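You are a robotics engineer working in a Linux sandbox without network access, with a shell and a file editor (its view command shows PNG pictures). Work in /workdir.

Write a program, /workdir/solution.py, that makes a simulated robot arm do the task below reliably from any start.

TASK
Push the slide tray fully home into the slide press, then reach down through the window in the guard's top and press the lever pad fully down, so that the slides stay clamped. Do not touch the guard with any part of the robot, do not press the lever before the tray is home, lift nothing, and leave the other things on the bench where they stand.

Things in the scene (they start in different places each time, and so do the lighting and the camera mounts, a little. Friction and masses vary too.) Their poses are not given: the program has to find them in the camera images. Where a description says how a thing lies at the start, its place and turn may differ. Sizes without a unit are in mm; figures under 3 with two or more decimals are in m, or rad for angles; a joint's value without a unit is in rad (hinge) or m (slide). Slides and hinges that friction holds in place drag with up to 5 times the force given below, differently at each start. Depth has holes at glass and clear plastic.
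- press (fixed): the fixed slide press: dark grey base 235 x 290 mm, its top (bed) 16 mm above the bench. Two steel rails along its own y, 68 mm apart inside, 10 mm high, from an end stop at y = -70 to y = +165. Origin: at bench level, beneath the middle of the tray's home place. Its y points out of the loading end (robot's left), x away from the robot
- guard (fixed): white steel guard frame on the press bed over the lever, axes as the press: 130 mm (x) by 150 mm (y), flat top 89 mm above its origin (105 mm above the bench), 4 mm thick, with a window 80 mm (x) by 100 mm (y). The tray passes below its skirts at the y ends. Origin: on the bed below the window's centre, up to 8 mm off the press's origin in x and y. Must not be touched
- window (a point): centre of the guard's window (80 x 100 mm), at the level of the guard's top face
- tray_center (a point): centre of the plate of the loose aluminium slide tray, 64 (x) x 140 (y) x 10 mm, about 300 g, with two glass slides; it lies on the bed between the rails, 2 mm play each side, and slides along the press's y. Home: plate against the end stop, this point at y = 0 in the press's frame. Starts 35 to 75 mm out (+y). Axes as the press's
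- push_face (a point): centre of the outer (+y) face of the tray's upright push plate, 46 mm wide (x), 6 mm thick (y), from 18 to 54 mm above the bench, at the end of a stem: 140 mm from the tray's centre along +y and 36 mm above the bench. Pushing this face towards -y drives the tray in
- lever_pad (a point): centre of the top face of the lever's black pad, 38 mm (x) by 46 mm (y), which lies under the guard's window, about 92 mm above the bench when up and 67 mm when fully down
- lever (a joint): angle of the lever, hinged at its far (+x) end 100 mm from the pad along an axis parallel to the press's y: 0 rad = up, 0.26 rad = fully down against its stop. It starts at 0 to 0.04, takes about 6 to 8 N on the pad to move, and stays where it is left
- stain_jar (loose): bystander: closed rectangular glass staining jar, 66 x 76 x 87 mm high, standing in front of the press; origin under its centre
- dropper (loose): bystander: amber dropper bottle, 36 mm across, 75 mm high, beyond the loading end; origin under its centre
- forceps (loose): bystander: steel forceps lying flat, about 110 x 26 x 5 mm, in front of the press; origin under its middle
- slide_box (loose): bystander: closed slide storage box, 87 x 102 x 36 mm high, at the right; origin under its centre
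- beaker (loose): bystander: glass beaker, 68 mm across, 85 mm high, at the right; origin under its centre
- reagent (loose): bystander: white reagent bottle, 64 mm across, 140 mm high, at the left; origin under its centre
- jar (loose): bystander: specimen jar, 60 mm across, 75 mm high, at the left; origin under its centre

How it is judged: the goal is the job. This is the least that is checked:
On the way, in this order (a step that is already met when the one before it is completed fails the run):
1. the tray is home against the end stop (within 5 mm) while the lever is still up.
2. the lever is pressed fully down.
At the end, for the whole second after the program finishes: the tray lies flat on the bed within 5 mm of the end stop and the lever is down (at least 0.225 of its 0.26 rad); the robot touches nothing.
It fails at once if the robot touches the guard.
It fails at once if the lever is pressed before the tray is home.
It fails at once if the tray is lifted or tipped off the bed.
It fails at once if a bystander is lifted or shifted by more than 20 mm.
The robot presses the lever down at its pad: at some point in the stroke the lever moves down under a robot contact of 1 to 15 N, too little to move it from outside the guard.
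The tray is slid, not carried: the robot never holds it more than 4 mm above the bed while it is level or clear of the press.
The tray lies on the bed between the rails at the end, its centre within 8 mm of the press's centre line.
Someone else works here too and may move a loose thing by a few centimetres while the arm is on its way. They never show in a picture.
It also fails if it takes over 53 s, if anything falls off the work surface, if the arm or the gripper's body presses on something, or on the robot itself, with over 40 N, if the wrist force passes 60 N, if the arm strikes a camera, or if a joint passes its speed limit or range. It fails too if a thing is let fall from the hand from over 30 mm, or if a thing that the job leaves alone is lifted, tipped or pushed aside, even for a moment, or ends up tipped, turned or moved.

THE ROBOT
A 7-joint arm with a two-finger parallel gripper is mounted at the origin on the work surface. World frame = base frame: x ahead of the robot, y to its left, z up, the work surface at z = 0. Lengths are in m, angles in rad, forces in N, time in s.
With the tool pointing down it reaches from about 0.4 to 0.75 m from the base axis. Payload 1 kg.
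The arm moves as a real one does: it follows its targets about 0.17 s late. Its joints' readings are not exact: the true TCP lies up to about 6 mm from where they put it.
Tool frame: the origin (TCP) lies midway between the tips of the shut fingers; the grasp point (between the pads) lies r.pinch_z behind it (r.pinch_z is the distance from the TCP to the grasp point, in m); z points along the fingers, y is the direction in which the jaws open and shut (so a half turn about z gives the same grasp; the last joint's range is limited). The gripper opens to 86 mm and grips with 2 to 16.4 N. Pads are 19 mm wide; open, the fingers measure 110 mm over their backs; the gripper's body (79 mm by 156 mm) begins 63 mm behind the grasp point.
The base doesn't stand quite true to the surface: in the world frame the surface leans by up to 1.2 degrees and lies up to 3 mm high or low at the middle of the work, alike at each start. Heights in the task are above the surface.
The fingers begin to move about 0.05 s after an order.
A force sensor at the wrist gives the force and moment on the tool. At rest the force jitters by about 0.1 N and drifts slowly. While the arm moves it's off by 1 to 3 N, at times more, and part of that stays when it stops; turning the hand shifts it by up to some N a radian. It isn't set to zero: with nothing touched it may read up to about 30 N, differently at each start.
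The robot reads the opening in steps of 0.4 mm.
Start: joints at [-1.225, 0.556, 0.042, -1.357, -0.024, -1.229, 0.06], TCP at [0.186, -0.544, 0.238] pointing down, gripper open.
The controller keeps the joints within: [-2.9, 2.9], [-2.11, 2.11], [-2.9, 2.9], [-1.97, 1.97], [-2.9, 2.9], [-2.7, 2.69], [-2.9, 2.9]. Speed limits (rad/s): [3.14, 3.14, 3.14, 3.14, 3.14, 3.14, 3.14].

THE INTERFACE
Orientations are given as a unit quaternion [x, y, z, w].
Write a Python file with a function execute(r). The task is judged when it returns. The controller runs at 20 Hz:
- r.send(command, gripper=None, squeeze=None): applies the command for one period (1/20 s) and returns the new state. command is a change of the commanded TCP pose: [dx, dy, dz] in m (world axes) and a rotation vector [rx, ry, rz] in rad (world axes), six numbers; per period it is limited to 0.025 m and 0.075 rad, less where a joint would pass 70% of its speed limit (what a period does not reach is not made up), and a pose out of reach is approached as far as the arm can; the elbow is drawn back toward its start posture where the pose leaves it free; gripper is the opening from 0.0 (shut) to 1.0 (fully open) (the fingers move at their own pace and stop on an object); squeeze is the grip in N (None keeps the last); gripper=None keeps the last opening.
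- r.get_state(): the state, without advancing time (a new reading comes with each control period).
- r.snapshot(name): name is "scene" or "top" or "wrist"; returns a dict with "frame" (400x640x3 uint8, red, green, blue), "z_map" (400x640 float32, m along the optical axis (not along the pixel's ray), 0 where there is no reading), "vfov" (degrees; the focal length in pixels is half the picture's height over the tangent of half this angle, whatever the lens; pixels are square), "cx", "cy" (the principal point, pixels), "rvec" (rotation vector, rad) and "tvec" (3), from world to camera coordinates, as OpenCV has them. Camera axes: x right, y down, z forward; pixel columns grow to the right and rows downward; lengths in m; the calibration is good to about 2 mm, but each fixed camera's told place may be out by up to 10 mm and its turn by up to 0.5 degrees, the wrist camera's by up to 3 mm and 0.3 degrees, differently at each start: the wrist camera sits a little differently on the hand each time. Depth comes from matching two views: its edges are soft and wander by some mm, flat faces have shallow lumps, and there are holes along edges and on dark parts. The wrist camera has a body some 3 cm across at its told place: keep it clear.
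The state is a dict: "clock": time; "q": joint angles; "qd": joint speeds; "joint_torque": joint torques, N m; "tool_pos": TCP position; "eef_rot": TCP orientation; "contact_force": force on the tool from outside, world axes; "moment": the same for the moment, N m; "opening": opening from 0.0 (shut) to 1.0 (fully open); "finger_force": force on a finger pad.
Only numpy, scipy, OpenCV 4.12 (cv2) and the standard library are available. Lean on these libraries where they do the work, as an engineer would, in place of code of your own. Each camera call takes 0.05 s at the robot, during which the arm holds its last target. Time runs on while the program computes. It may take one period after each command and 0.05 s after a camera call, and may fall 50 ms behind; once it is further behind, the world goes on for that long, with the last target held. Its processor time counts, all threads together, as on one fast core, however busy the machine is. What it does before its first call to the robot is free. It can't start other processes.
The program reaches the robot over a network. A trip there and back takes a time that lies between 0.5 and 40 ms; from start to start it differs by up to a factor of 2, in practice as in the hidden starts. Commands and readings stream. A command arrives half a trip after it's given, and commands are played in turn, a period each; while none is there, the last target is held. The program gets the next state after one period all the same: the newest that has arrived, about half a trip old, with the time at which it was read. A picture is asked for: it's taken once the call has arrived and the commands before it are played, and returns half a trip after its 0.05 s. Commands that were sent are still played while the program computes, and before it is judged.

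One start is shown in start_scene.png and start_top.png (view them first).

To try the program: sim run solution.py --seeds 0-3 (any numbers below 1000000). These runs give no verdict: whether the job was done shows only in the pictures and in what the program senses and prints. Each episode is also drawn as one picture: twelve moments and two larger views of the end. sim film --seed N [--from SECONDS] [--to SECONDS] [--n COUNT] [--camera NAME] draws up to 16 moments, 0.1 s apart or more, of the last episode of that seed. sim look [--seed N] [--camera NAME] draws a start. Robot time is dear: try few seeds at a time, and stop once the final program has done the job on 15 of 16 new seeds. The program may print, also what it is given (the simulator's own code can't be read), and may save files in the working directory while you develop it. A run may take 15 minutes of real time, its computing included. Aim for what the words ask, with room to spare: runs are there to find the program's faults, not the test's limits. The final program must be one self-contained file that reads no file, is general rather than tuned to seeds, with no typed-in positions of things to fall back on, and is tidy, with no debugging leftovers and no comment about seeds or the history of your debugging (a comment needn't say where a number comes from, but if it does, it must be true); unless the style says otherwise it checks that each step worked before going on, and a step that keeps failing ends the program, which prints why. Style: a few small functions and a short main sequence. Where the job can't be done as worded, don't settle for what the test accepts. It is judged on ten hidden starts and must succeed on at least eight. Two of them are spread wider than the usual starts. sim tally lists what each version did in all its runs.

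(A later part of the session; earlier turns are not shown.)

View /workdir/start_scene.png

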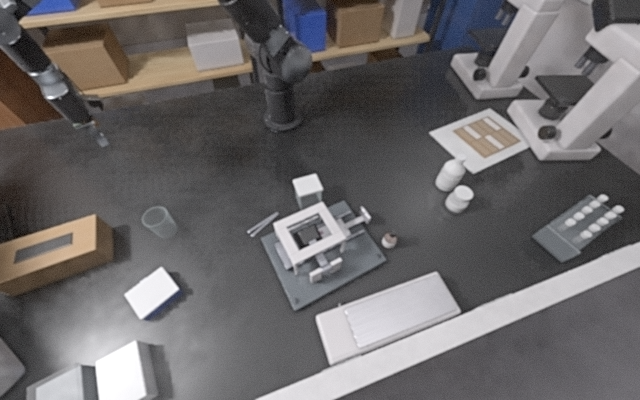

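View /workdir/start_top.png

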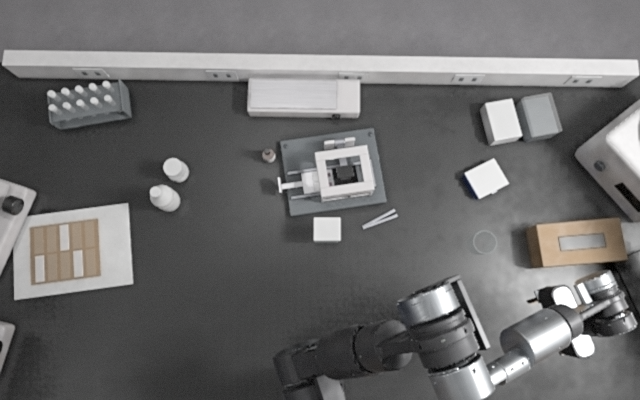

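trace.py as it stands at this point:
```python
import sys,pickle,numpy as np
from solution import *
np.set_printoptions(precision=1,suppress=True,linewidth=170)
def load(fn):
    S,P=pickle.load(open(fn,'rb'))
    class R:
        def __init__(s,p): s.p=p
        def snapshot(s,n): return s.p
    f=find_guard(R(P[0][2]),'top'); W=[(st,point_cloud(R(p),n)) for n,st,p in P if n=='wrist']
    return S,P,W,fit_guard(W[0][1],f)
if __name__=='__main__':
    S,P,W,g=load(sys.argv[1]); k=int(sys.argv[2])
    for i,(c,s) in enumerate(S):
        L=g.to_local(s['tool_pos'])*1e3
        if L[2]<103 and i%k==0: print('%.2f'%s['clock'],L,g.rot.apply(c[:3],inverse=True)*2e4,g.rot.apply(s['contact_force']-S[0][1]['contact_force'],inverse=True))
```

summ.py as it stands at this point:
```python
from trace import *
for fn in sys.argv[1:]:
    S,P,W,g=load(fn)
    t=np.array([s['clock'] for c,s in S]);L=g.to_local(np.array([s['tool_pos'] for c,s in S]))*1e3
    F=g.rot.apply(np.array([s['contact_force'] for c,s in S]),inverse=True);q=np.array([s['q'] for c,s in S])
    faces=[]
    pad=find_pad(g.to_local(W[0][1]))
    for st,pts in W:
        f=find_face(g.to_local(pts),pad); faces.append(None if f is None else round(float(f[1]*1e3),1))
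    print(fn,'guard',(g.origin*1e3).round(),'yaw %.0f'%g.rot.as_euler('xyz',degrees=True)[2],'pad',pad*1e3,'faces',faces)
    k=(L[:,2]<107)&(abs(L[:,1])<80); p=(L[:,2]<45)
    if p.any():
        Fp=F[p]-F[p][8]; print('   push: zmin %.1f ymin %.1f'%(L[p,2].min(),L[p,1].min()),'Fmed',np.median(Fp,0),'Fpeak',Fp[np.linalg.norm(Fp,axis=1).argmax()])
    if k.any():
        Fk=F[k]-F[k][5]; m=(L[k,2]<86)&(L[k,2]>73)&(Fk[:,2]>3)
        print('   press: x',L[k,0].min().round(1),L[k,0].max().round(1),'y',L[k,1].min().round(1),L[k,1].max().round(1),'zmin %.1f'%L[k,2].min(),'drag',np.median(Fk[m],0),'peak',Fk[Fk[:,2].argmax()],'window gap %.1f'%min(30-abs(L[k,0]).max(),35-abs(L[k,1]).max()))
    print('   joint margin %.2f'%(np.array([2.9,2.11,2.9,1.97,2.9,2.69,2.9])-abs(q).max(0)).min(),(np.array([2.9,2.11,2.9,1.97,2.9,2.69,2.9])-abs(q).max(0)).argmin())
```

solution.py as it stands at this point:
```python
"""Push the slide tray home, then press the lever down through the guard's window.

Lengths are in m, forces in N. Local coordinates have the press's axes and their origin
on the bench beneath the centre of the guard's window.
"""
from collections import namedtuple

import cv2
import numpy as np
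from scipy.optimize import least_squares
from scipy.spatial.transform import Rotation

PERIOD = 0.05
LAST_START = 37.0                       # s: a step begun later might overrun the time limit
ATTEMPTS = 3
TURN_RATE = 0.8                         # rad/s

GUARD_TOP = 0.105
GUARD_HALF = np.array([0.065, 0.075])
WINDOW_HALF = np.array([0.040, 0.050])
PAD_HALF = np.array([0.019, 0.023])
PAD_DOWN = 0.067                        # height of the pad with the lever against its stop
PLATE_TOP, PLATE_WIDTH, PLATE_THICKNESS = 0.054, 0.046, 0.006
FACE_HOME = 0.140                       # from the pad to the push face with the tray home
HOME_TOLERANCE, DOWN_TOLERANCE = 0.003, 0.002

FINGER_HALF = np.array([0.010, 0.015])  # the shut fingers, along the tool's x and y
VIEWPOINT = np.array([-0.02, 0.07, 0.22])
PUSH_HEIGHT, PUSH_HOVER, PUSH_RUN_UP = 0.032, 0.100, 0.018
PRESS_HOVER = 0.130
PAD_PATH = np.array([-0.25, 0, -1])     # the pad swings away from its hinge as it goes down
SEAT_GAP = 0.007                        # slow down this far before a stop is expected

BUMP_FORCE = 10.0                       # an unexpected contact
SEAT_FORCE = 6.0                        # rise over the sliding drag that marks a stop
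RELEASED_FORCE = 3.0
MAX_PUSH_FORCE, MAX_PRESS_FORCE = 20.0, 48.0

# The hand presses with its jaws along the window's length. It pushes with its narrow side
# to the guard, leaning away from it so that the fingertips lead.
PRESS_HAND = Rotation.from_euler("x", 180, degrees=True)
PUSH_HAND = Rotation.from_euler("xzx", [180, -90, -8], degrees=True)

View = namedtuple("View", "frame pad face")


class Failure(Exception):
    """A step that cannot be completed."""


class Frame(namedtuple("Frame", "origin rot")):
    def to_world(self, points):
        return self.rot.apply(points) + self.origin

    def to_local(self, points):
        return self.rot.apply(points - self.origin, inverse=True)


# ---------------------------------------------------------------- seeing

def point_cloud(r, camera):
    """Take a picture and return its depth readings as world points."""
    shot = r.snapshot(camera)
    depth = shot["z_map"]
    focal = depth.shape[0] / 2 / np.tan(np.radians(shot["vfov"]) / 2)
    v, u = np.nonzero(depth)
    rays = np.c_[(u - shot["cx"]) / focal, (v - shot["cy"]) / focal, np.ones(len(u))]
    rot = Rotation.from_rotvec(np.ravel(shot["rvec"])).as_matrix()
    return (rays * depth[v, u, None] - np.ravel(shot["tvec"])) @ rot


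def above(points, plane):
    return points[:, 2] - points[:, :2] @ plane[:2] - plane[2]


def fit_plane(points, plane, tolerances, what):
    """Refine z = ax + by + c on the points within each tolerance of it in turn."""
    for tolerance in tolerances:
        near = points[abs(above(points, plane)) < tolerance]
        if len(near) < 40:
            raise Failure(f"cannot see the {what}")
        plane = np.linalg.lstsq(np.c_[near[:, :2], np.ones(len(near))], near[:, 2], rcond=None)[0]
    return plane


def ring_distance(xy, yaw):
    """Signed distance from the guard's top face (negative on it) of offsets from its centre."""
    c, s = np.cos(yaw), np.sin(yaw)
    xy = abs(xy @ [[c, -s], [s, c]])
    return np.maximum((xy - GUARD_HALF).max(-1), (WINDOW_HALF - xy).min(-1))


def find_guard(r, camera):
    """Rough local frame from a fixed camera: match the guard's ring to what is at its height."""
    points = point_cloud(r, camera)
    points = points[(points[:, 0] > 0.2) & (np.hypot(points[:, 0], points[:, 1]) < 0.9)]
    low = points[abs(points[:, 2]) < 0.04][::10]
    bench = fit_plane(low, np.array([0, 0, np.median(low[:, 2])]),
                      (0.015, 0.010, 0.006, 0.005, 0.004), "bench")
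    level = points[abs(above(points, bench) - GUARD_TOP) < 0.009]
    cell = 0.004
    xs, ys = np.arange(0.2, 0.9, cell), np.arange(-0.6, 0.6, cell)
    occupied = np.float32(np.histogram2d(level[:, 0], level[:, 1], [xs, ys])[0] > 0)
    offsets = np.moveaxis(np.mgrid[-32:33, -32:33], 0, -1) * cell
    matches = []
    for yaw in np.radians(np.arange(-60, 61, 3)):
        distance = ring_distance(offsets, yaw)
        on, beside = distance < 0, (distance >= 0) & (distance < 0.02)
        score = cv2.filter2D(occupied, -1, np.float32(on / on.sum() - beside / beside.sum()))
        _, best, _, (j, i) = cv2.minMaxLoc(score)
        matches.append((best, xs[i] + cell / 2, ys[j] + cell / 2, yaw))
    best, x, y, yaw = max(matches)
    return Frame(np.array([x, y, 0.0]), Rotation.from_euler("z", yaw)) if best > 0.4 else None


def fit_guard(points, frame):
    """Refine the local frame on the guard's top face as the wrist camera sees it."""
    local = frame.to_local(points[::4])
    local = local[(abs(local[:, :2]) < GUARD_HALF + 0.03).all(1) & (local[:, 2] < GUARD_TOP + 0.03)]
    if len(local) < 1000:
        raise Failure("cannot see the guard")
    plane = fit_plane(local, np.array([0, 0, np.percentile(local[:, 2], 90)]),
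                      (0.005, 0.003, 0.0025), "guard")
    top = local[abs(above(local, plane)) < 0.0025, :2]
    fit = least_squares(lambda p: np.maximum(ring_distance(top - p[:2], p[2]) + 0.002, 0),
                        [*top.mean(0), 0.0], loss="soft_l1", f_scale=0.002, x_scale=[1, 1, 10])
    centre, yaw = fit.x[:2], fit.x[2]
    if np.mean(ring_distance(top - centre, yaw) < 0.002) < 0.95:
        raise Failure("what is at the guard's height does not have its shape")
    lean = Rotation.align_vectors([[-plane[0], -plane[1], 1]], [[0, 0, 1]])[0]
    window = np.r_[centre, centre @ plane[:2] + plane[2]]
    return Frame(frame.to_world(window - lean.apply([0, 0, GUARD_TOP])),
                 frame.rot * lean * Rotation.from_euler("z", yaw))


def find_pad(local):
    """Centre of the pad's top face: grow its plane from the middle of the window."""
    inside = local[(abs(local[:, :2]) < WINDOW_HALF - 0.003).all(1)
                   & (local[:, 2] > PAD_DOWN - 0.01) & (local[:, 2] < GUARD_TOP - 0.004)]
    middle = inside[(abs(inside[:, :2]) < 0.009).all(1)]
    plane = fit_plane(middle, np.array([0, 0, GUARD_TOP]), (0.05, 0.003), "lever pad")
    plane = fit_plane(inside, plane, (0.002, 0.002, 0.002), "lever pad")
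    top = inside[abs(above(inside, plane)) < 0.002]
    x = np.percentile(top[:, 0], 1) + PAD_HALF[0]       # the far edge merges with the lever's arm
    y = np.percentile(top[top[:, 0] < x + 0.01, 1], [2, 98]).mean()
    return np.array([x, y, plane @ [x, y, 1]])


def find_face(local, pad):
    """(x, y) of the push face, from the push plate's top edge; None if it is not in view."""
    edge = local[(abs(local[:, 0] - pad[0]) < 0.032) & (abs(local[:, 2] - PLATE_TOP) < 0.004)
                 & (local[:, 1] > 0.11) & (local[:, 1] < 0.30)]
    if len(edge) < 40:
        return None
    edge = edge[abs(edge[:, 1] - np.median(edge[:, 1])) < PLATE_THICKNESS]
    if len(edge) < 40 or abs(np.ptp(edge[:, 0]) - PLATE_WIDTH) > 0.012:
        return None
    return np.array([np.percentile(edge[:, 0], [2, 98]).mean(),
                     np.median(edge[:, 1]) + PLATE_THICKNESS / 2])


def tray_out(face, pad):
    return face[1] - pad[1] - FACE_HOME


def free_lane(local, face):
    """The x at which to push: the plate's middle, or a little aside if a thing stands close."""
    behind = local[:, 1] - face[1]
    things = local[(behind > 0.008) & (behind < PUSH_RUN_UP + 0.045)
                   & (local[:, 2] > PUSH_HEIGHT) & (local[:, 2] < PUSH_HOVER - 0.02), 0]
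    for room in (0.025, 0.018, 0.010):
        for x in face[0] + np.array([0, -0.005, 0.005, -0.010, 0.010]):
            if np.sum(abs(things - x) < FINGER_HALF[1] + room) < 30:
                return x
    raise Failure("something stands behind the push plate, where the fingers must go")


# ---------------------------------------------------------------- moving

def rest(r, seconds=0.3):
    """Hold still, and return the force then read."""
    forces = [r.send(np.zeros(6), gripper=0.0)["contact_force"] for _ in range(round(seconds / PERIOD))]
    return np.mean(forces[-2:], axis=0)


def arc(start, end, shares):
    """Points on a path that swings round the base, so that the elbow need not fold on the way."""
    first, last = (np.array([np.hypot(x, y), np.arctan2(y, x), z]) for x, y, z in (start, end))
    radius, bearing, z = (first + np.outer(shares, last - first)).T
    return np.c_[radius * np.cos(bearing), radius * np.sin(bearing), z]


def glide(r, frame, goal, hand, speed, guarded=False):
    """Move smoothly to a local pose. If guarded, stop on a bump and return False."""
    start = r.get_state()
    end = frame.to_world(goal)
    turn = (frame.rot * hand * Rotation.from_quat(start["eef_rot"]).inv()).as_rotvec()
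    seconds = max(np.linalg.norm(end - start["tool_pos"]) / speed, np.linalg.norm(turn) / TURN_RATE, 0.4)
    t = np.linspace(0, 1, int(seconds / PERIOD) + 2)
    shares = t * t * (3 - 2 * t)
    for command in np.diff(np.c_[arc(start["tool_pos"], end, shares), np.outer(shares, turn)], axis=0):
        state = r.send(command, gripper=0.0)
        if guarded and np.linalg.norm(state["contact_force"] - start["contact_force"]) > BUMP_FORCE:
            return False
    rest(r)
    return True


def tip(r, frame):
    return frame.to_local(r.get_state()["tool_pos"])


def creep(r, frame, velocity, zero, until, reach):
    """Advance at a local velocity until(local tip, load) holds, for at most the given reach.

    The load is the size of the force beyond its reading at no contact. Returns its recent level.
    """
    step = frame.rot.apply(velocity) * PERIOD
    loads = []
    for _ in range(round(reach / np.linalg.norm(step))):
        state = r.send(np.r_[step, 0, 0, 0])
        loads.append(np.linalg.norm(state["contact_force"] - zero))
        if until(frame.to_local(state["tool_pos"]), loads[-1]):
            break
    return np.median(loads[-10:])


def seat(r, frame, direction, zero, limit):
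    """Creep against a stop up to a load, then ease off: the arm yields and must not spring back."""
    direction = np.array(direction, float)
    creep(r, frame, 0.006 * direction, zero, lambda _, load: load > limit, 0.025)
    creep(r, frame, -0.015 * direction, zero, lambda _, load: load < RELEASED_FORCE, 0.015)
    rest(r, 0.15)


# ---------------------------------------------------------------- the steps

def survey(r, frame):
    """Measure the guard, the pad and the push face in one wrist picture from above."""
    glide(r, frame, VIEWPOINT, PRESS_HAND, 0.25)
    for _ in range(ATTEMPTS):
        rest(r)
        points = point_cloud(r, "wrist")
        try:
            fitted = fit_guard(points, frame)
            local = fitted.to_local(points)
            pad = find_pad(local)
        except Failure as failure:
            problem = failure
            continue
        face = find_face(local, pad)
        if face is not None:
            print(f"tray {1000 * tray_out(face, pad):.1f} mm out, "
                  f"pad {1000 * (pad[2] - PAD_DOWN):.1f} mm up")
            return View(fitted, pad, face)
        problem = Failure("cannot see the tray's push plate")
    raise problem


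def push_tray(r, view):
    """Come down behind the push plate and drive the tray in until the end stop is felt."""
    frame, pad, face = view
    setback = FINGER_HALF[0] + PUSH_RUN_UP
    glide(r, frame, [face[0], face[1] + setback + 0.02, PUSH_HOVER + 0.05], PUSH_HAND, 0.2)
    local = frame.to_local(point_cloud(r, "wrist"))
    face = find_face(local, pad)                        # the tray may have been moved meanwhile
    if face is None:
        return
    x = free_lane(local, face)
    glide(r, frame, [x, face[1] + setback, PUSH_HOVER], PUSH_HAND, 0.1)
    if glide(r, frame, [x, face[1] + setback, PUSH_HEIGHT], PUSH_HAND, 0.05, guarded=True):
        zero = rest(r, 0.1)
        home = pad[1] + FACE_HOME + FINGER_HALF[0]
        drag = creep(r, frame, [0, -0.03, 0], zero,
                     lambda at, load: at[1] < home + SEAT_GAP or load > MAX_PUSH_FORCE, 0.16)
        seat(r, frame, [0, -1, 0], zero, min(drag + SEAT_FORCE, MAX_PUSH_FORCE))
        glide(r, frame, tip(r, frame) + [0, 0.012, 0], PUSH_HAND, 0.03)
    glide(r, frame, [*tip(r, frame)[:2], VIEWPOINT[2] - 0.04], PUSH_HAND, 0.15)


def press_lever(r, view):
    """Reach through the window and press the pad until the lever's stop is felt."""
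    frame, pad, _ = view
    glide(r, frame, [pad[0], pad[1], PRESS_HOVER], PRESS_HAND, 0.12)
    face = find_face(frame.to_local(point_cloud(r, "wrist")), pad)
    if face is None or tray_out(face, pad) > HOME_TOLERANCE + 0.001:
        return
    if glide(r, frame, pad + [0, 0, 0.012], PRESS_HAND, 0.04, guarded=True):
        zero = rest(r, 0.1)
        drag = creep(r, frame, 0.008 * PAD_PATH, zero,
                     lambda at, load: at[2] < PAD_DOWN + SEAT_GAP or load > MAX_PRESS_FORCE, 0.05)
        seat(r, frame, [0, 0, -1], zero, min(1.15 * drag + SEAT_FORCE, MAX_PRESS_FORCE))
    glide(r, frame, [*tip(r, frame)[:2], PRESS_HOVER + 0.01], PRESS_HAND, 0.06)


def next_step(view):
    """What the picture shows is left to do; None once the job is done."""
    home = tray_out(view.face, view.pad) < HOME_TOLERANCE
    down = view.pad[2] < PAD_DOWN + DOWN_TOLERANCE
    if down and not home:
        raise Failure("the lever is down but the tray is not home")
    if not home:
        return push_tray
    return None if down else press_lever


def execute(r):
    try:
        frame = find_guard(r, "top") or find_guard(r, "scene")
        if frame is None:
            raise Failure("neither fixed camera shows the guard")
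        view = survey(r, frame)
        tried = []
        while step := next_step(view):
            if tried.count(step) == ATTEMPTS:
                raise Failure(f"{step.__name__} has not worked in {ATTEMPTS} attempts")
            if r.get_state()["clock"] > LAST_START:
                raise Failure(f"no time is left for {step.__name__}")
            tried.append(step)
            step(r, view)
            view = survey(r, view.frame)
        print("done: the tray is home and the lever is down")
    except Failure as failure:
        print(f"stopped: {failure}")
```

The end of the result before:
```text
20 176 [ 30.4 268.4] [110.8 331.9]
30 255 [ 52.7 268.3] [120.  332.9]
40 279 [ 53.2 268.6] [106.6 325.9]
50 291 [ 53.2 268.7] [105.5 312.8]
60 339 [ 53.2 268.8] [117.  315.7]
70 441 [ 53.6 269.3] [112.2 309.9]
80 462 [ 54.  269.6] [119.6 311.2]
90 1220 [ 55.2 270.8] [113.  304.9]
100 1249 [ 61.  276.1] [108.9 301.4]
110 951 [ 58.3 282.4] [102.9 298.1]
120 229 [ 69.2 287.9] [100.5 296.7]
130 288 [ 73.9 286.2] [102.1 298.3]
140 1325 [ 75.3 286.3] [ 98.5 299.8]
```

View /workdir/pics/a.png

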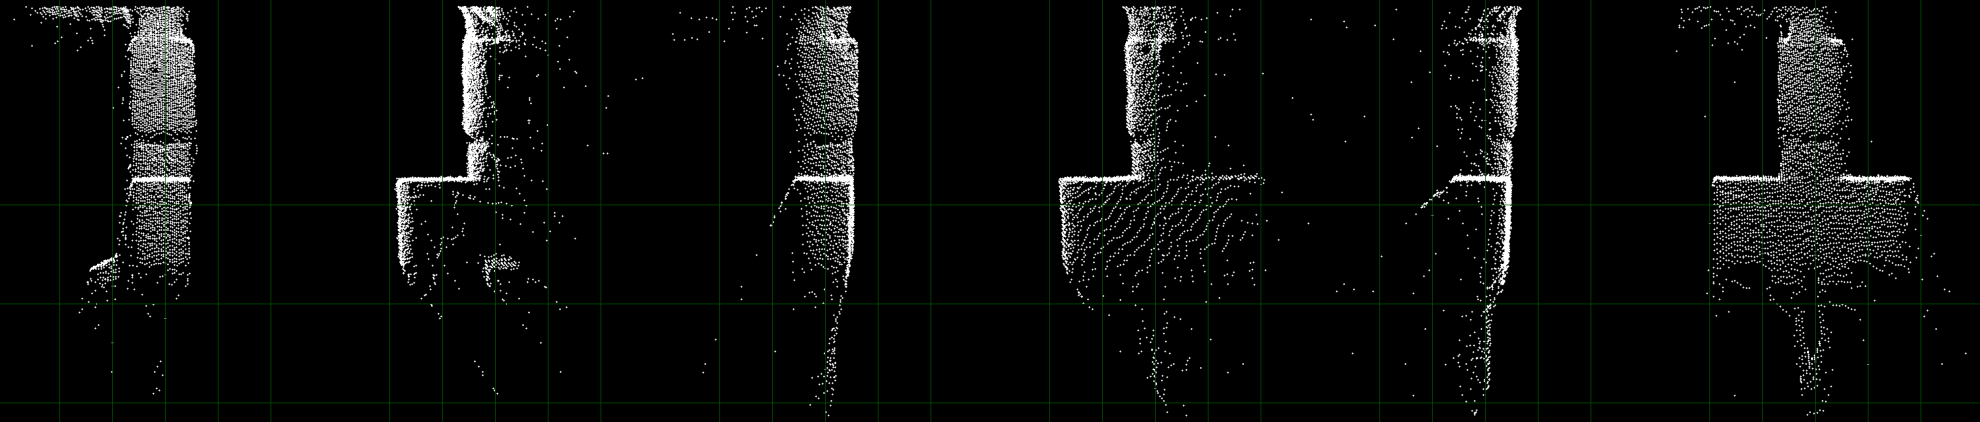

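```bash
cd /workdir; python3 - <<'E'
s=open('solution.py').read()
a=s.index('FINGER_HALF ='); b=s.index('PAD_PATH =')
s=s[:a]+'''# The shut hand as boxes (low corner, high corner) in the tool frame: fingers, body, bulge.
FINGER_FRONT = 0.010
HAND_BOXES = np.array([[[-0.010, -0.015, -0.075], [0.010, 0.015, 0.0]],
                       [[-0.022, -0.078, -0.170], [0.022, 0.078, -0.075]],
                       [[-0.057, -0.025, -0.115], [-0.022, 0.025, -0.080]]])
EASY_RADIUS, WRIST_LENGTH, MAX_LEAN = 0.48, 0.36, np.radians(12)

VIEWPOINT = np.array([-0.02, 0.07, 0.22])
CLEAR_HEIGHT = 0.170                    # above everything on the bench
PUSH_HOVER, PUSH_HEIGHT, PUSH_RUN_UP = 0.090, 0.033, 0.015
PRESS_HOVER = 0.130
ARRIVAL_TOLERANCE = 0.007
'''+s[b:]
s=s.replace("[180, -90, -8]","[180, -90, -6]")
a=s.index('def free_lane('); b=s.index('# ---------------------------------------------------------------- moving')
s=s[:a]+'''def clearance(things, at, hand):
    """Gap between the hand at a local pose and the nearest thing, stray depth readings aside."""
    tool = hand.apply(things - at, inverse=True)
    gaps = np.min([np.maximum(low - tool, tool - high).max(1) for low, high in HAND_BOXES], axis=0)
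    return np.sort(gaps)[STRAY_POINTS] if len(gaps) > STRAY_POINTS else np.inf


def landing(local, face, hand):
    """Where the push starts: behind the plate's middle, or a little aside if a thing stands close."""
    things = local[(local[:, 1] > face[1] + 0.008)
                   & (local[:, 2] > PUSH_HEIGHT) & (local[:, 2] < CLEAR_HEIGHT - 0.025)]
    places = [np.array([face[0] + aside, face[1] + FINGER_FRONT + PUSH_RUN_UP, PUSH_HEIGHT])
              for aside in (0, -0.005, 0.005, -0.010, 0.010)]
    best = max(places, key=lambda at: min(clearance(things, at, hand), 0.020))
    if clearance(things, best, hand) < 0.004:
        raise Failure("something stands behind the push plate, where the hand must go")
    return best


'''+s[b:]
s=s.replace("ATTEMPTS = 3\n","ATTEMPTS = 3\nSTRAY_POINTS = 60\n")
s=s.replace('''def arc(''','''def within_reach(frame, hand, ys):
    """Lean the hand outward if work at these local ys would fold the elbow to its limit."""
    radius = min(np.hypot(*frame.to_world([0, y, 0])[:2]) for y in ys)
    return Rotation.from_euler("y", np.clip((EASY_RADIUS - radius) / WRIST_LENGTH, 0, MAX_LEAN)) * hand


def arc(''')
s=s.replace('''"""Move smoothly to a local pose. If guarded, stop on a bump and return False."""''','''"""Move smoothly to a local pose, stopping on a bump if guarded. Returns whether it arrived."""''')
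s=s.replace('''    rest(r)
    return True
''','''    rest(r)
    return np.linalg.norm(tip(r, frame) - goal) < ARRIVAL_TOLERANCE
''')
a=s.index('def push_tray('); b=s.index('def next_step(')
s=s[:a]+'''def push_tray(r, view):
    """Come down behind the push plate and drive the tray in until the end stop is felt."""
    frame, pad, face = view
    home = pad[1] + FACE_HOME + FINGER_FRONT
    hand = within_reach(frame, PUSH_HAND, [home, face[1]])
    glide(r, frame, [face[0], face[1] + 0.07, CLEAR_HEIGHT], hand, 0.2)
    local = frame.to_local(point_cloud(r, "wrist"))
    face = find_face(local, pad)                        # the tray may have been moved meanwhile
    if face is None:
        return
    start = landing(local, face, hand)
    glide(r, frame, [*start[:2], CLEAR_HEIGHT - 0.03], hand, 0.1)
    if glide(r, frame, start, hand, 0.07, guarded=True):
        zero = rest(r, 0.1)
        drag = creep(r, frame, [0, -0.03, 0], zero,
                     lambda at, load: at[1] < home + SEAT_GAP or load > MAX_PUSH_FORCE, 0.16)
        seat(r, frame, [0, -1, 0], zero, min(drag + SEAT_FORCE, MAX_PUSH_FORCE))
        glide(r, frame, tip(r, frame) + [0, 0.010, 0], hand, 0.03)
    glide(r, frame, [*tip(r, frame)[:2], CLEAR_HEIGHT], hand, 0.15)


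def press_lever(r, view):
    """Reach through the window and press the pad until the lever's stop is felt."""
    frame, pad, _ = view
    hand = within_reach(frame, PRESS_HAND, [pad[1]])
    if not glide(r, frame, [*pad[:2], PRESS_HOVER], hand, 0.12):
        return
    face = find_face(frame.to_local(point_cloud(r, "wrist")), pad)
    if face is None or tray_out(face, pad) > HOME_TOLERANCE:    # a last look at the tray
        return
    if glide(r, frame, pad + [0, 0, 0.012], hand, 0.04, guarded=True):
        zero = rest(r, 0.1)
        drag = creep(r, frame, 0.008 * PAD_PATH, zero,
                     lambda at, load: at[2] < PAD_DOWN + SEAT_GAP or load > MAX_PRESS_FORCE, 0.05)
        seat(r, frame, [0, 0, -1], zero, min(1.15 * drag + SEAT_FORCE, MAX_PRESS_FORCE))
    glide(r, frame, [*tip(r, frame)[:2], PRESS_HOVER + 0.01], hand, 0.06)


'''+s[b:]
s=s.replace("PUSH_HOVER, PUSH_HEIGHT, PUSH_RUN_UP = 0.090, 0.033, 0.015","PUSH_HEIGHT, PUSH_RUN_UP = 0.033, 0.015")
open('solution.py','w').write(s)
E
cat > clr.py <<'E'
from trace import *
import solution
for fn in sys.argv[1:]:
    S,P,W,g=load(fn)
    pad=find_pad(g.to_local(W[0][1]));L=g.to_local(W[1][1]);face=find_face(L,pad)
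    hand=within_reach(g,PUSH_HAND,[.15,face[1]])
    things=L[(L[:,1]>face[1]+.008)&(L[:,2]>PUSH_HEIGHT)&(L[:,2]<.145 - (0.02 if W[1][0]['tool_pos'][2]<.158 else 0))]
    at=np.array([face[0],face[1]+.025,PUSH_HEIGHT]);tool=hand.apply(things-at,inverse=True)
    gaps=np.sort(np.min([np.maximum(lo-tool,tool-hi).max(1) for lo,hi in HAND_BOXES],axis=0))*1e3
    print(fn,len(gaps),gaps[[0,10,30,60,100,200,400]])
E
python3 clr.py data/run*
```

```text
data/run_4841.pkl 10722 [-10.   -0.2  15.2  26.4  27.1  27.9  28.5]
data/run_4888.pkl 1232 [-10.7  -3.6  16.9  28.3  29.   29.5  30.3]
data/run_5006.pkl 12579 [-8.3 -6.  13.  27.8 31.3 32.1 33.1]
data/run_5010.pkl 23237 [-12.9  -8.2  12.   26.6  31.4  32.2  33.1]
Traceback (most recent call last):
  File "/workdir/clr.py", line 10, in <module>
    print(fn,len(gaps),gaps[[0,10,30,60,100,200,400]])
                       ~~~~^^^^^^^^^^^^^^^^^^^^^^^^^^
IndexError: index 200 is out of bounds for axis 0 with size 197
```

```bash
cd /workdir; python3 - <<'E'
s=open('solution.py').read()
a=s.index('def clearance('); b=s.index('    places = [')
s=s[:a]+'''def solid(points):
    """Drop the lone readings that depth edges leave in mid-air."""
    _, cell, count = np.unique(np.round(points / 0.006), axis=0, return_inverse=True, return_counts=True)
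    return points[count[cell.ravel()] >= 8]


def clearance(things, at, hand):
    """Gap between the hand at a local pose and the nearest of the points."""
    tool = hand.apply(things - at, inverse=True)
    return min(np.maximum(low - tool, tool - high).max(1).min(initial=np.inf) for low, high in HAND_BOXES)


def landing(local, face, hand):
    """Where the push starts: behind the plate's middle, or a little aside if a thing stands close."""
    things = solid(local[(local[:, 1] > face[1] + 0.008) & (abs(local[:, 0]) < 0.13)
                         & (local[:, 2] > PUSH_HEIGHT) & (local[:, 2] < CLEAR_HEIGHT - 0.025)])
'''+s[b:]
s=s.replace("STRAY_POINTS = 60\n","")
open('solution.py','w').write(s)
E
cat > clr.py <<'E'
from trace import *
for fn in sys.argv[1:]:
    S,P,W,g=load(fn)
    pad=find_pad(g.to_local(W[0][1]));L=g.to_local(W[1][1]);face=find_face(L,pad)
    hand=within_reach(g,PUSH_HAND,[.15,face[1]])
    raw=L[(L[:,1]>face[1]+.008)&(abs(L[:,0])<.13)&(L[:,2]>PUSH_HEIGHT)&(L[:,2]<.145 - (0.02 if W[1][0]['tool_pos'][2]<.158 else 0))]
    at=np.array([face[0],face[1]+.025,PUSH_HEIGHT])
    _,c,n=np.unique(np.round(raw/.006),axis=0,return_inverse=True,return_counts=True)
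    print(fn,len(raw),[round(1e3*clearance(raw[n[c.ravel()]>=k],at,hand),1) for k in (1,2,3,4,8,16)])
print(solid(np.zeros((0,3))).shape, clearance(np.zeros((0,3)),at,hand))
E
python3 clr.py data/run*
# stress variant: full outward lean, and the lane forced 10 mm aside
sed -e 's/^EASY_RADIUS, WRIST_LENGTH, MAX_LEAN = 0.48/EASY_RADIUS, WRIST_LENGTH, MAX_LEAN = 0.9/' -e 's/for aside in (0, -0.005, 0.005, -0.010, 0.010)/for aside in (-0.010,)/' solution.py | cat - harness_tail.py > dev.py; sim run dev.py --seeds 108; python3 summ.py $(ls -tr data/run*|tail -1)
```

```text
data/run_4841.pkl 10325 [np.float64(-10.0), np.float64(-6.0), np.float64(4.6), np.float64(4.6), np.float64(25.7), np.float64(25.7)]
data/run_4888.pkl 1231 [np.float64(-10.7), np.float64(-5.5), np.float64(-1.7), np.float64(27.9), np.float64(27.9), np.float64(27.9)]
data/run_5006.pkl 9954 [np.float64(-8.3), np.float64(-8.3), np.float64(-8.3), np.float64(30.7), np.float64(30.7), np.float64(30.7)]
data/run_5010.pkl 1313 [np.float64(-12.9), np.float64(-11.8), np.float64(-9.6), np.float64(-9.6), np.float64(30.7), np.float64(30.7)]
data/run_5069.pkl 192 [np.float64(-9.6), np.float64(-8.3), np.float64(22.1), np.float64(22.1), np.float64(inf), np.float64(inf)]
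data/run_5101.pkl 185 [np.float64(-11.3), np.float64(-9.8), np.float64(-4.1), np.float64(-4.1), np.float64(inf), np.float64(inf)]
data/run_5161.pkl 1088 [np.float64(-12.4), np.float64(-12.4), np.float64(-12.4), np.float64(-8.3), np.float64(32.3), np.float64(32.3)]
data/run_5167.pkl 1223 [np.float64(-9.8), np.float64(-9.3), np.float64(-9.3), np.float64(31.7), np.float64(31.7), np.float64(31.7)]
(0, 3) inf
seed 108: ran (30.27 s, 0.17 s of it while the program computed)
  peaks (forces smoothed over 0.04 s; joint_speed as a share of its limit): {'wrist_N': 19.89, 'joint_speed': 0.43}
  printed:
    tray 58.3 mm out, pad 22.6 mm up
    tray -0.7 mm out, pad 22.5 mm up
    tray -0.7 mm out, pad -0.3 mm up
    done: the tray is home and the lever is down
    data/run_5167.pkl
seed 108 drawn, picture: /workdir/pics/film_13_108.png
1 run
data/run_5167.pkl guard [464. -85.  -4.] yaw -6 pad [ 9.3  7.1 89.6] faces [205.3, 207.0, 146.1, 144.9, 146.2]
   push: zmin 29.5 ymin 154.2 Fmed [-0.1  0.7 -0. ] Fpeak [0.  7.  2.2]
   press: x -2.5 10.1 y 6.3 6.7 zmin 69.9 drag [-0.6  1.  10. ] peak [-0.9  2.5 20. ] window gap 19.9
   joint margin 0.12 3
```

```bash
cd /workdir; python3 - <<'E'
s=open('solution.py').read()
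s=s.replace(">= 8]",">= 16]").replace("HOME_TOLERANCE, DOWN_TOLERANCE = 0.003, 0.002","HOME_TOLERANCE, DOWN_TOLERANCE = 0.002, 0.0015")
s=s.replace("    edge = edge[abs(edge[:, 1] - np.median(edge[:, 1])) < PLATE_THICKNESS]\n","    nearest = np.percentile(edge[:, 1], 15)             # other things may stand farther out\n    edge = edge[abs(edge[:, 1] - nearest) < PLATE_THICKNESS + 0.002]\n")
s=s.replace("EASY_RADIUS, WRIST_LENGTH, MAX_LEAN = 0.48, 0.36, np.radians(12)\n","""EASY_RADIUS = 0.48                      # nearer the base, an upright hand cramps the elbow
WRIST_LENGTH, MAX_LEAN = 0.36, np.radians(12)
""")
s=s.replace("# above everything on the bench","# above the tallest bystander")
open('solution.py','w').write(s)
E
cat > inject.py <<'E'

_creep, _seat, _n = creep, seat, {'c':0,'s':0}
def creep(r, frame, v, zero, until, reach):
    if reach in (0.16, 0.05):
        _n['c'] += 1
        if _n['c'] in (1, 3): reach = 0.035 if reach == 0.16 else 0.022
    return _creep(r, frame, v, zero, until, reach)
def seat(r, frame, d, zero, limit):
    _n['s'] += 1
    if _n['s'] not in (1, 3): _seat(r, frame, d, zero, limit)
E
cat solution.py inject.py harness_tail.py > dev.py; sim run dev.py --seeds 5; python3 summ.py $(ls -tr data/run*); cat solution.py
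```

```text
seed 5: ran (47.95 s, 0.17 s of it while the program computed)
  peaks (forces smoothed over 0.04 s; joint_speed as a share of its limit): {'wrist_N': 18.53, 'joint_speed': 0.44}
  printed:
    tray 73.3 mm out, pad 22.0 mm up
    tray 53.9 mm out, pad 22.0 mm up
    tray -1.2 mm out, pad 22.0 mm up
    tray -1.2 mm out, pad 12.6 mm up
    tray -1.1 mm out, pad -0.3 mm up
    done: the tray is home and the lever is down
    data/run_4981.pkl
seed 5 drawn, picture: /workdir/pics/film_14_5.png
1 run
data/run_5101.pkl guard [490. -78.  -2.] yaw -17 pad [ 0.8 -6.4 90.6] faces [204.5, 206.4, 132.5, 130.5, 132.2]
   push: zmin 27.4 ymin 140.9 Fmed [-0.   1.  -0.1] Fpeak [-1.3  7.6  2.2]
   press: x -8.0 1.0 y -5.6 -4.6 zmin 67.1 drag [-3.3  0.4  9.2] peak [-6.   1.2 19.1] window gap 22.0
   joint margin 0.10 3
data/run_4888.pkl guard [ 488. -206.   -1.] yaw 2 pad [11.8  1.3 89.4] faces [179.3, 179.3, 139.9, 138.8, 139.8]
   push: zmin 29.9 ymin 148.7 Fmed [-0.   0.8  0.2] Fpeak [-1.8  7.9  4.3]
   press: x -0.3 12.4 y 2.2 4.8 zmin 65.7 drag [-1.2  1.6  8.9] peak [-3.3  3.7 18.6] window gap 17.6
   joint margin 0.14 3
data/run_5010.pkl guard [ 550. -109.   -4.] yaw -15 pad [ 3.5  2.3 89. ] faces [197.2, 196.7, 140.6, 139.2, 140.5]
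   push: zmin 27.0 ymin 149.1 Fmed [-0.1  0.  -0.1] Fpeak [-0.8  7.   0.1]
   press: x -8.2 5.0 y 4.5 5.0 zmin 69.2 drag [-1.7  0.4  8.9] peak [-3.6  1.2 18.2] window gap 21.8
   joint margin 0.20 3
data/run_5006.pkl guard [579.  79.   0.] yaw 15 pad [ 7.8  1.7 88.7] faces [176.0, 175.3, 140.1, 138.6, 139.9]
   push: zmin 27.7 ymin 146.4 Fmed [ 0.3  0.3 -0.1] Fpeak [-1.   6.6  3.3]
   press: x -4.6 8.6 y 3.3 4.6 zmin 66.8 drag [-1.5  1.4  8.6] peak [-3.8  2.6 18.3] window gap 21.4
   joint margin 0.05 3
data/run_5161.pkl guard [ 522. -174.   -2.] yaw -15 pad [ 3.6 -3.3 89.6] faces [196.0, 199.2, 135.4, 134.4, 135.3]
   push: zmin 27.6 ymin 144.9 Fmed [-0.1  0.4 -0.4] Fpeak [-1.5  7.2  2.4]
   press: x -6.4 6.4 y -2.0 -1.5 zmin 67.3 drag [-1.6  1.1  9.2] peak [-3.7  2.2 18.3] window gap 23.6
   joint margin 0.24 3
data/run_4841.pkl guard [451.  61.  -2.] yaw 15 pad [ 5.5 -1.1 89.9] faces [191.9, 188.1, 137.2, 136.1, 137.0]
   push: zmin 27.9 ymin 144.6 Fmed [ 0.   0.3 -0.2] Fpeak [-1.8  7.1  3.6]
   press: x -6.6 5.3 y -1.4 -0.5 zmin 67.5 drag [-0.8  0.6  6.7] peak [-2.6  2.  17.8] window gap 23.4
   joint margin 0.04 3
data/run_5069.pkl guard [ 433. -259.   -2.] yaw -11 pad [10.4 -4.6 89.7] faces [203.9, 203.9, 133.4, 132.4, 133.4]
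   push: zmin 28.7 ymin 142.2 Fmed [-0.3  0.4 -0.2] Fpeak [-1.7  7.1  3.9]
   press: x -1.7 11.2 y -4.4 -2.8 zmin 65.7 drag [-1.1  1.6  8.7] peak [-3.   3.1 18.7] window gap 18.8
   joint margin 0.11 3
data/run_5167.pkl guard [464. -85.  -4.] yaw -6 pad [ 9.3  7.1 89.6] faces [205.3, 207.0, 146.1, 144.9, 146.2]
   push: zmin 29.5 ymin 154.2 Fmed [-0.1  0.7 -0. ] Fpeak [0.  7.  2.2]
   press: x -2.5 10.1 y 6.3 6.7 zmin 69.9 drag [-0.6  1.  10. ] peak [-0.9  2.5 20. ] window gap 19.9
   joint margin 0.12 3
data/run_4981.pkl guard [562. -82.  -3.] yaw -8 pad [12.   2.1 89. ] faces [215.4, 214.8, 195.9, 195.2, 140.9, 140.2, 140.7, 140.0, 140.8]
   push: zmin 28.3 ymin 150.5 Fmed [-0.1 -0.1  0. ] Fpeak [-1.6  6.7  1.6]
   press: x 0.8 13.3 y 1.7 4.6 zmin 68.7 drag [-1.5  0.8  9.2] peak [-4.2  1.7 18.3] window gap 16.7
   joint margin 0.40 3
"""Push the slide tray home, then press the lever down through the guard's window.

Lengths are in m, forces in N. Local coordinates have the press's axes and their origin
on the bench beneath the centre of the guard's window.
"""
from collections import namedtuple

import cv2
import numpy as np
from scipy.optimize import least_squares
from scipy.spatial.transform import Rotation

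PERIOD = 0.05
LAST_START = 37.0                       # s: a step begun later might overrun the time limit
ATTEMPTS = 3
TURN_RATE = 0.8                         # rad/s

GUARD_TOP = 0.105
GUARD_HALF = np.array([0.065, 0.075])
WINDOW_HALF = np.array([0.040, 0.050])
PAD_HALF = np.array([0.019, 0.023])
PAD_DOWN = 0.067                        # height of the pad with the lever against its stop
PLATE_TOP, PLATE_WIDTH, PLATE_THICKNESS = 0.054, 0.046, 0.006
FACE_HOME = 0.140                       # from the pad to the push face with the tray home
HOME_TOLERANCE, DOWN_TOLERANCE = 0.002, 0.0015

# The shut hand as boxes (low corner, high corner) in the tool frame: fingers, body, bulge.
FINGER_FRONT = 0.010
HAND_BOXES = np.array([[[-0.010, -0.015, -0.075], [0.010, 0.015, 0.0]],
                       [[-0.022, -0.078, -0.170], [0.022, 0.078, -0.075]],
                       [[-0.057, -0.025, -0.115], [-0.022, 0.025, -0.080]]])
EASY_RADIUS = 0.48                      # nearer the base, an upright hand cramps the elbow
WRIST_LENGTH, MAX_LEAN = 0.36, np.radians(12)

VIEWPOINT = np.array([-0.02, 0.07, 0.22])
CLEAR_HEIGHT = 0.170                    # above the tallest bystander
PUSH_HEIGHT, PUSH_RUN_UP = 0.033, 0.015
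PRESS_HOVER = 0.130
ARRIVAL_TOLERANCE = 0.007
PAD_PATH = np.array([-0.25, 0, -1])     # the pad swings away from its hinge as it goes down
SEAT_GAP = 0.007                        # slow down this far before a stop is expected

BUMP_FORCE = 10.0                       # an unexpected contact
SEAT_FORCE = 6.0                        # rise over the sliding drag that marks a stop
RELEASED_FORCE = 3.0
MAX_PUSH_FORCE, MAX_PRESS_FORCE = 20.0, 48.0

# The hand presses with its jaws along the window's length. It pushes with its narrow side
# to the guard, leaning away from it so that the fingertips lead.
PRESS_HAND = Rotation.from_euler("x", 180, degrees=True)
PUSH_HAND = Rotation.from_euler("xzx", [180, -90, -6], degrees=True)

View = namedtuple("View", "frame pad face")


class Failure(Exception):
    """A step that cannot be completed."""


class Frame(namedtuple("Frame", "origin rot")):
    def to_world(self, points):
        return self.rot.apply(points) + self.origin

    def to_local(self, points):
        return self.rot.apply(points - self.origin, inverse=True)


# ---------------------------------------------------------------- seeing

def point_cloud(r, camera):
    """Take a picture and return its depth readings as world points."""
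    shot = r.snapshot(camera)
    depth = shot["z_map"]
    focal = depth.shape[0] / 2 / np.tan(np.radians(shot["vfov"]) / 2)
    v, u = np.nonzero(depth)
    rays = np.c_[(u - shot["cx"]) / focal, (v - shot["cy"]) / focal, np.ones(len(u))]
    rot = Rotation.from_rotvec(np.ravel(shot["rvec"])).as_matrix()
    return (rays * depth[v, u, None] - np.ravel(shot["tvec"])) @ rot


def above(points, plane):
    return points[:, 2] - points[:, :2] @ plane[:2] - plane[2]


def fit_plane(points, plane, tolerances, what):
    """Refine z = ax + by + c on the points within each tolerance of it in turn."""
    for tolerance in tolerances:
        near = points[abs(above(points, plane)) < tolerance]
        if len(near) < 40:
            raise Failure(f"cannot see the {what}")
        plane = np.linalg.lstsq(np.c_[near[:, :2], np.ones(len(near))], near[:, 2], rcond=None)[0]
    return plane


def ring_distance(xy, yaw):
    """Signed distance from the guard's top face (negative on it) of offsets from its centre."""
    c, s = np.cos(yaw), np.sin(yaw)
    xy = abs(xy @ [[c, -s], [s, c]])
    return np.maximum((xy - GUARD_HALF).max(-1), (WINDOW_HALF - xy).min(-1))


def find_guard(r, camera):
    """Rough local frame from a fixed camera: match the guard's ring to what is at its height."""
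    points = point_cloud(r, camera)
    points = points[(points[:, 0] > 0.2) & (np.hypot(points[:, 0], points[:, 1]) < 0.9)]
    low = points[abs(points[:, 2]) < 0.04][::10]
    bench = fit_plane(low, np.array([0, 0, np.median(low[:, 2])]),
                      (0.015, 0.010, 0.006, 0.005, 0.004), "bench")
    level = points[abs(above(points, bench) - GUARD_TOP) < 0.009]
    cell = 0.004
    xs, ys = np.arange(0.2, 0.9, cell), np.arange(-0.6, 0.6, cell)
    occupied = np.float32(np.histogram2d(level[:, 0], level[:, 1], [xs, ys])[0] > 0)
    offsets = np.moveaxis(np.mgrid[-32:33, -32:33], 0, -1) * cell
    matches = []
    for yaw in np.radians(np.arange(-60, 61, 3)):
        distance = ring_distance(offsets, yaw)
        on, beside = distance < 0, (distance >= 0) & (distance < 0.02)
        score = cv2.filter2D(occupied, -1, np.float32(on / on.sum() - beside / beside.sum()))
        _, best, _, (j, i) = cv2.minMaxLoc(score)
        matches.append((best, xs[i] + cell / 2, ys[j] + cell / 2, yaw))
    best, x, y, yaw = max(matches)
    return Frame(np.array([x, y, 0.0]), Rotation.from_euler("z", yaw)) if best > 0.4 else None


def fit_guard(points, frame):
    """Refine the local frame on the guard's top face as the wrist camera sees it."""
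    local = frame.to_local(points[::4])
    local = local[(abs(local[:, :2]) < GUARD_HALF + 0.03).all(1) & (local[:, 2] < GUARD_TOP + 0.03)]
    if len(local) < 1000:
        raise Failure("cannot see the guard")
    plane = fit_plane(local, np.array([0, 0, np.percentile(local[:, 2], 90)]),
                      (0.005, 0.003, 0.0025), "guard")
    top = local[abs(above(local, plane)) < 0.0025, :2]
    fit = least_squares(lambda p: np.maximum(ring_distance(top - p[:2], p[2]) + 0.002, 0),
                        [*top.mean(0), 0.0], loss="soft_l1", f_scale=0.002, x_scale=[1, 1, 10])
    centre, yaw = fit.x[:2], fit.x[2]
    if np.mean(ring_distance(top - centre, yaw) < 0.002) < 0.95:
        raise Failure("what is at the guard's height does not have its shape")
    lean = Rotation.align_vectors([[-plane[0], -plane[1], 1]], [[0, 0, 1]])[0]
    window = np.r_[centre, centre @ plane[:2] + plane[2]]
    return Frame(frame.to_world(window - lean.apply([0, 0, GUARD_TOP])),
                 frame.rot * lean * Rotation.from_euler("z", yaw))


def find_pad(local):
    """Centre of the pad's top face: grow its plane from the middle of the window."""
    inside = local[(abs(local[:, :2]) < WINDOW_HALF - 0.003).all(1)
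                   & (local[:, 2] > PAD_DOWN - 0.01) & (local[:, 2] < GUARD_TOP - 0.004)]
    middle = inside[(abs(inside[:, :2]) < 0.009).all(1)]
    plane = fit_plane(middle, np.array([0, 0, GUARD_TOP]), (0.05, 0.003), "lever pad")
    plane = fit_plane(inside, plane, (0.002, 0.002, 0.002), "lever pad")
    top = inside[abs(above(inside, plane)) < 0.002]
    x = np.percentile(top[:, 0], 1) + PAD_HALF[0]       # the far edge merges with the lever's arm
    y = np.percentile(top[top[:, 0] < x + 0.01, 1], [2, 98]).mean()
    return np.array([x, y, plane @ [x, y, 1]])


def find_face(local, pad):
    """(x, y) of the push face, from the push plate's top edge; None if it is not in view."""
    edge = local[(abs(local[:, 0] - pad[0]) < 0.032) & (abs(local[:, 2] - PLATE_TOP) < 0.004)
                 & (local[:, 1] > 0.11) & (local[:, 1] < 0.30)]
    if len(edge) < 40:
        return None
    nearest = np.percentile(edge[:, 1], 15)             # other things may stand farther out
    edge = edge[abs(edge[:, 1] - nearest) < PLATE_THICKNESS + 0.002]
    if len(edge) < 40 or abs(np.ptp(edge[:, 0]) - PLATE_WIDTH) > 0.012:
        return None
    return np.array([np.percentile(edge[:, 0], [2, 98]).mean(),
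                     np.median(edge[:, 1]) + PLATE_THICKNESS / 2])


def tray_out(face, pad):
    return face[1] - pad[1] - FACE_HOME


def solid(points):
    """Drop the lone readings that depth edges leave in mid-air."""
    _, cell, count = np.unique(np.round(points / 0.006), axis=0, return_inverse=True, return_counts=True)
    return points[count[cell.ravel()] >= 16]


def clearance(things, at, hand):
    """Gap between the hand at a local pose and the nearest of the points."""
    tool = hand.apply(things - at, inverse=True)
    return min(np.maximum(low - tool, tool - high).max(1).min(initial=np.inf) for low, high in HAND_BOXES)


def landing(local, face, hand):
    """Where the push starts: behind the plate's middle, or a little aside if a thing stands close."""
    things = solid(local[(local[:, 1] > face[1] + 0.008) & (abs(local[:, 0]) < 0.13)
                         & (local[:, 2] > PUSH_HEIGHT) & (local[:, 2] < CLEAR_HEIGHT - 0.025)])
    places = [np.array([face[0] + aside, face[1] + FINGER_FRONT + PUSH_RUN_UP, PUSH_HEIGHT])
              for aside in (0, -0.005, 0.005, -0.010, 0.010)]
    best = max(places, key=lambda at: min(clearance(things, at, hand), 0.020))
    if clearance(things, best, hand) < 0.004:
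        raise Failure("something stands behind the push plate, where the hand must go")
    return best


# ---------------------------------------------------------------- moving

def rest(r, seconds=0.3):
    """Hold still, and return the force then read."""
    forces = [r.send(np.zeros(6), gripper=0.0)["contact_force"] for _ in range(round(seconds / PERIOD))]
    return np.mean(forces[-2:], axis=0)


def within_reach(frame, hand, ys):
    """Lean the hand outward if work at these local ys would fold the elbow to its limit."""
    radius = min(np.hypot(*frame.to_world([0, y, 0])[:2]) for y in ys)
    return Rotation.from_euler("y", np.clip((EASY_RADIUS - radius) / WRIST_LENGTH, 0, MAX_LEAN)) * hand


def arc(start, end, shares):
    """Points on a path that swings round the base, so that the elbow need not fold on the way."""
    first, last = (np.array([np.hypot(x, y), np.arctan2(y, x), z]) for x, y, z in (start, end))
    radius, bearing, z = (first + np.outer(shares, last - first)).T
    return np.c_[radius * np.cos(bearing), radius * np.sin(bearing), z]


def glide(r, frame, goal, hand, speed, guarded=False):
    """Move smoothly to a local pose, stopping on a bump if guarded. Returns whether it arrived."""
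    start = r.get_state()
    end = frame.to_world(goal)
    turn = (frame.rot * hand * Rotation.from_quat(start["eef_rot"]).inv()).as_rotvec()
    seconds = max(np.linalg.norm(end - start["tool_pos"]) / speed, np.linalg.norm(turn) / TURN_RATE, 0.4)
    t = np.linspace(0, 1, int(seconds / PERIOD) + 2)
    shares = t * t * (3 - 2 * t)
    for command in np.diff(np.c_[arc(start["tool_pos"], end, shares), np.outer(shares, turn)], axis=0):
        state = r.send(command, gripper=0.0)
        if guarded and np.linalg.norm(state["contact_force"] - start["contact_force"]) > BUMP_FORCE:
            return False
    rest(r)
    return np.linalg.norm(tip(r, frame) - goal) < ARRIVAL_TOLERANCE


def tip(r, frame):
    return frame.to_local(r.get_state()["tool_pos"])


def creep(r, frame, velocity, zero, until, reach):
    """Advance at a local velocity until(local tip, load) holds, for at most the given reach.

    The load is the size of the force beyond its reading at no contact. Returns its recent level.
    """
    step = frame.rot.apply(velocity) * PERIOD
    loads = []
    for _ in range(round(reach / np.linalg.norm(step))):
        state = r.send(np.r_[step, 0, 0, 0])
        loads.append(np.linalg.norm(state["contact_force"] - zero))
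        if until(frame.to_local(state["tool_pos"]), loads[-1]):
            break
    return np.median(loads[-10:])


def seat(r, frame, direction, zero, limit):
    """Creep against a stop up to a load, then ease off: the arm yields and must not spring back."""
    direction = np.array(direction, float)
    creep(r, frame, 0.006 * direction, zero, lambda _, load: load > limit, 0.025)
    creep(r, frame, -0.015 * direction, zero, lambda _, load: load < RELEASED_FORCE, 0.015)
    rest(r, 0.15)


# ---------------------------------------------------------------- the steps

def survey(r, frame):
    """Measure the guard, the pad and the push face in one wrist picture from above."""
    glide(r, frame, VIEWPOINT, PRESS_HAND, 0.25)
    for _ in range(ATTEMPTS):
        rest(r)
        points = point_cloud(r, "wrist")
        try:
            fitted = fit_guard(points, frame)
            local = fitted.to_local(points)
            pad = find_pad(local)
        except Failure as failure:
            problem = failure
            continue
        face = find_face(local, pad)
        if face is not None:
            print(f"tray {1000 * tray_out(face, pad):.1f} mm out, "
                  f"pad {1000 * (pad[2] - PAD_DOWN):.1f} mm up")
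            return View(fitted, pad, face)
        problem = Failure("cannot see the tray's push plate")
    raise problem


def push_tray(r, view):
    """Come down behind the push plate and drive the tray in until the end stop is felt."""
    frame, pad, face = view
    home = pad[1] + FACE_HOME + FINGER_FRONT
    hand = within_reach(frame, PUSH_HAND, [home, face[1]])
    glide(r, frame, [face[0], face[1] + 0.07, CLEAR_HEIGHT], hand, 0.2)
    local = frame.to_local(point_cloud(r, "wrist"))
    face = find_face(local, pad)                        # the tray may have been moved meanwhile
    if face is None:
        return
    start = landing(local, face, hand)
    glide(r, frame, [*start[:2], CLEAR_HEIGHT - 0.03], hand, 0.1)
    if glide(r, frame, start, hand, 0.07, guarded=True):
        zero = rest(r, 0.1)
        drag = creep(r, frame, [0, -0.03, 0], zero,
                     lambda at, load: at[1] < home + SEAT_GAP or load > MAX_PUSH_FORCE, 0.16)
        seat(r, frame, [0, -1, 0], zero, min(drag + SEAT_FORCE, MAX_PUSH_FORCE))
        glide(r, frame, tip(r, frame) + [0, 0.010, 0], hand, 0.03)
    glide(r, frame, [*tip(r, frame)[:2], CLEAR_HEIGHT], hand, 0.15)


def press_lever(r, view):
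    """Reach through the window and press the pad until the lever's stop is felt."""
    frame, pad, _ = view
    hand = within_reach(frame, PRESS_HAND, [pad[1]])
    if not glide(r, frame, [*pad[:2], PRESS_HOVER], hand, 0.12):
        return
    face = find_face(frame.to_local(point_cloud(r, "wrist")), pad)
    if face is None or tray_out(face, pad) > HOME_TOLERANCE:    # a last look at the tray
        return
    if glide(r, frame, pad + [0, 0, 0.012], hand, 0.04, guarded=True):
        zero = rest(r, 0.1)
        drag = creep(r, frame, 0.008 * PAD_PATH, zero,
                     lambda at, load: at[2] < PAD_DOWN + SEAT_GAP or load > MAX_PRESS_FORCE, 0.05)
        seat(r, frame, [0, 0, -1], zero, min(1.15 * drag + SEAT_FORCE, MAX_PRESS_FORCE))
    glide(r, frame, [*tip(r, frame)[:2], PRESS_HOVER + 0.01], hand, 0.06)


def next_step(view):
    """What the picture shows is left to do; None once the job is done."""
    home = tray_out(view.face, view.pad) < HOME_TOLERANCE
    down = view.pad[2] < PAD_DOWN + DOWN_TOLERANCE
    if down and not home:
        raise Failure("the lever is down but the tray is not home")
    if not home:
        return push_tray
    return None if down else press_lever


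def execute(r):
    try:
        frame = find_guard(r, "top") or find_guard(r, "scene")
        if frame is None:
            raise Failure("neither fixed camera shows the guard")
        view = survey(r, frame)
        tried = []
        while step := next_step(view):
            if tried.count(step) == ATTEMPTS:
                raise Failure(f"{step.__name__} has not worked in {ATTEMPTS} attempts")
            if r.get_state()["clock"] > LAST_START:
                raise Failure(f"no time is left for {step.__name__}")
            tried.append(step)
            step(r, view)
            view = survey(r, view.frame)
        print("done: the tray is home and the lever is down")
    except Failure as failure:
        print(f"stopped: {failure}")
```

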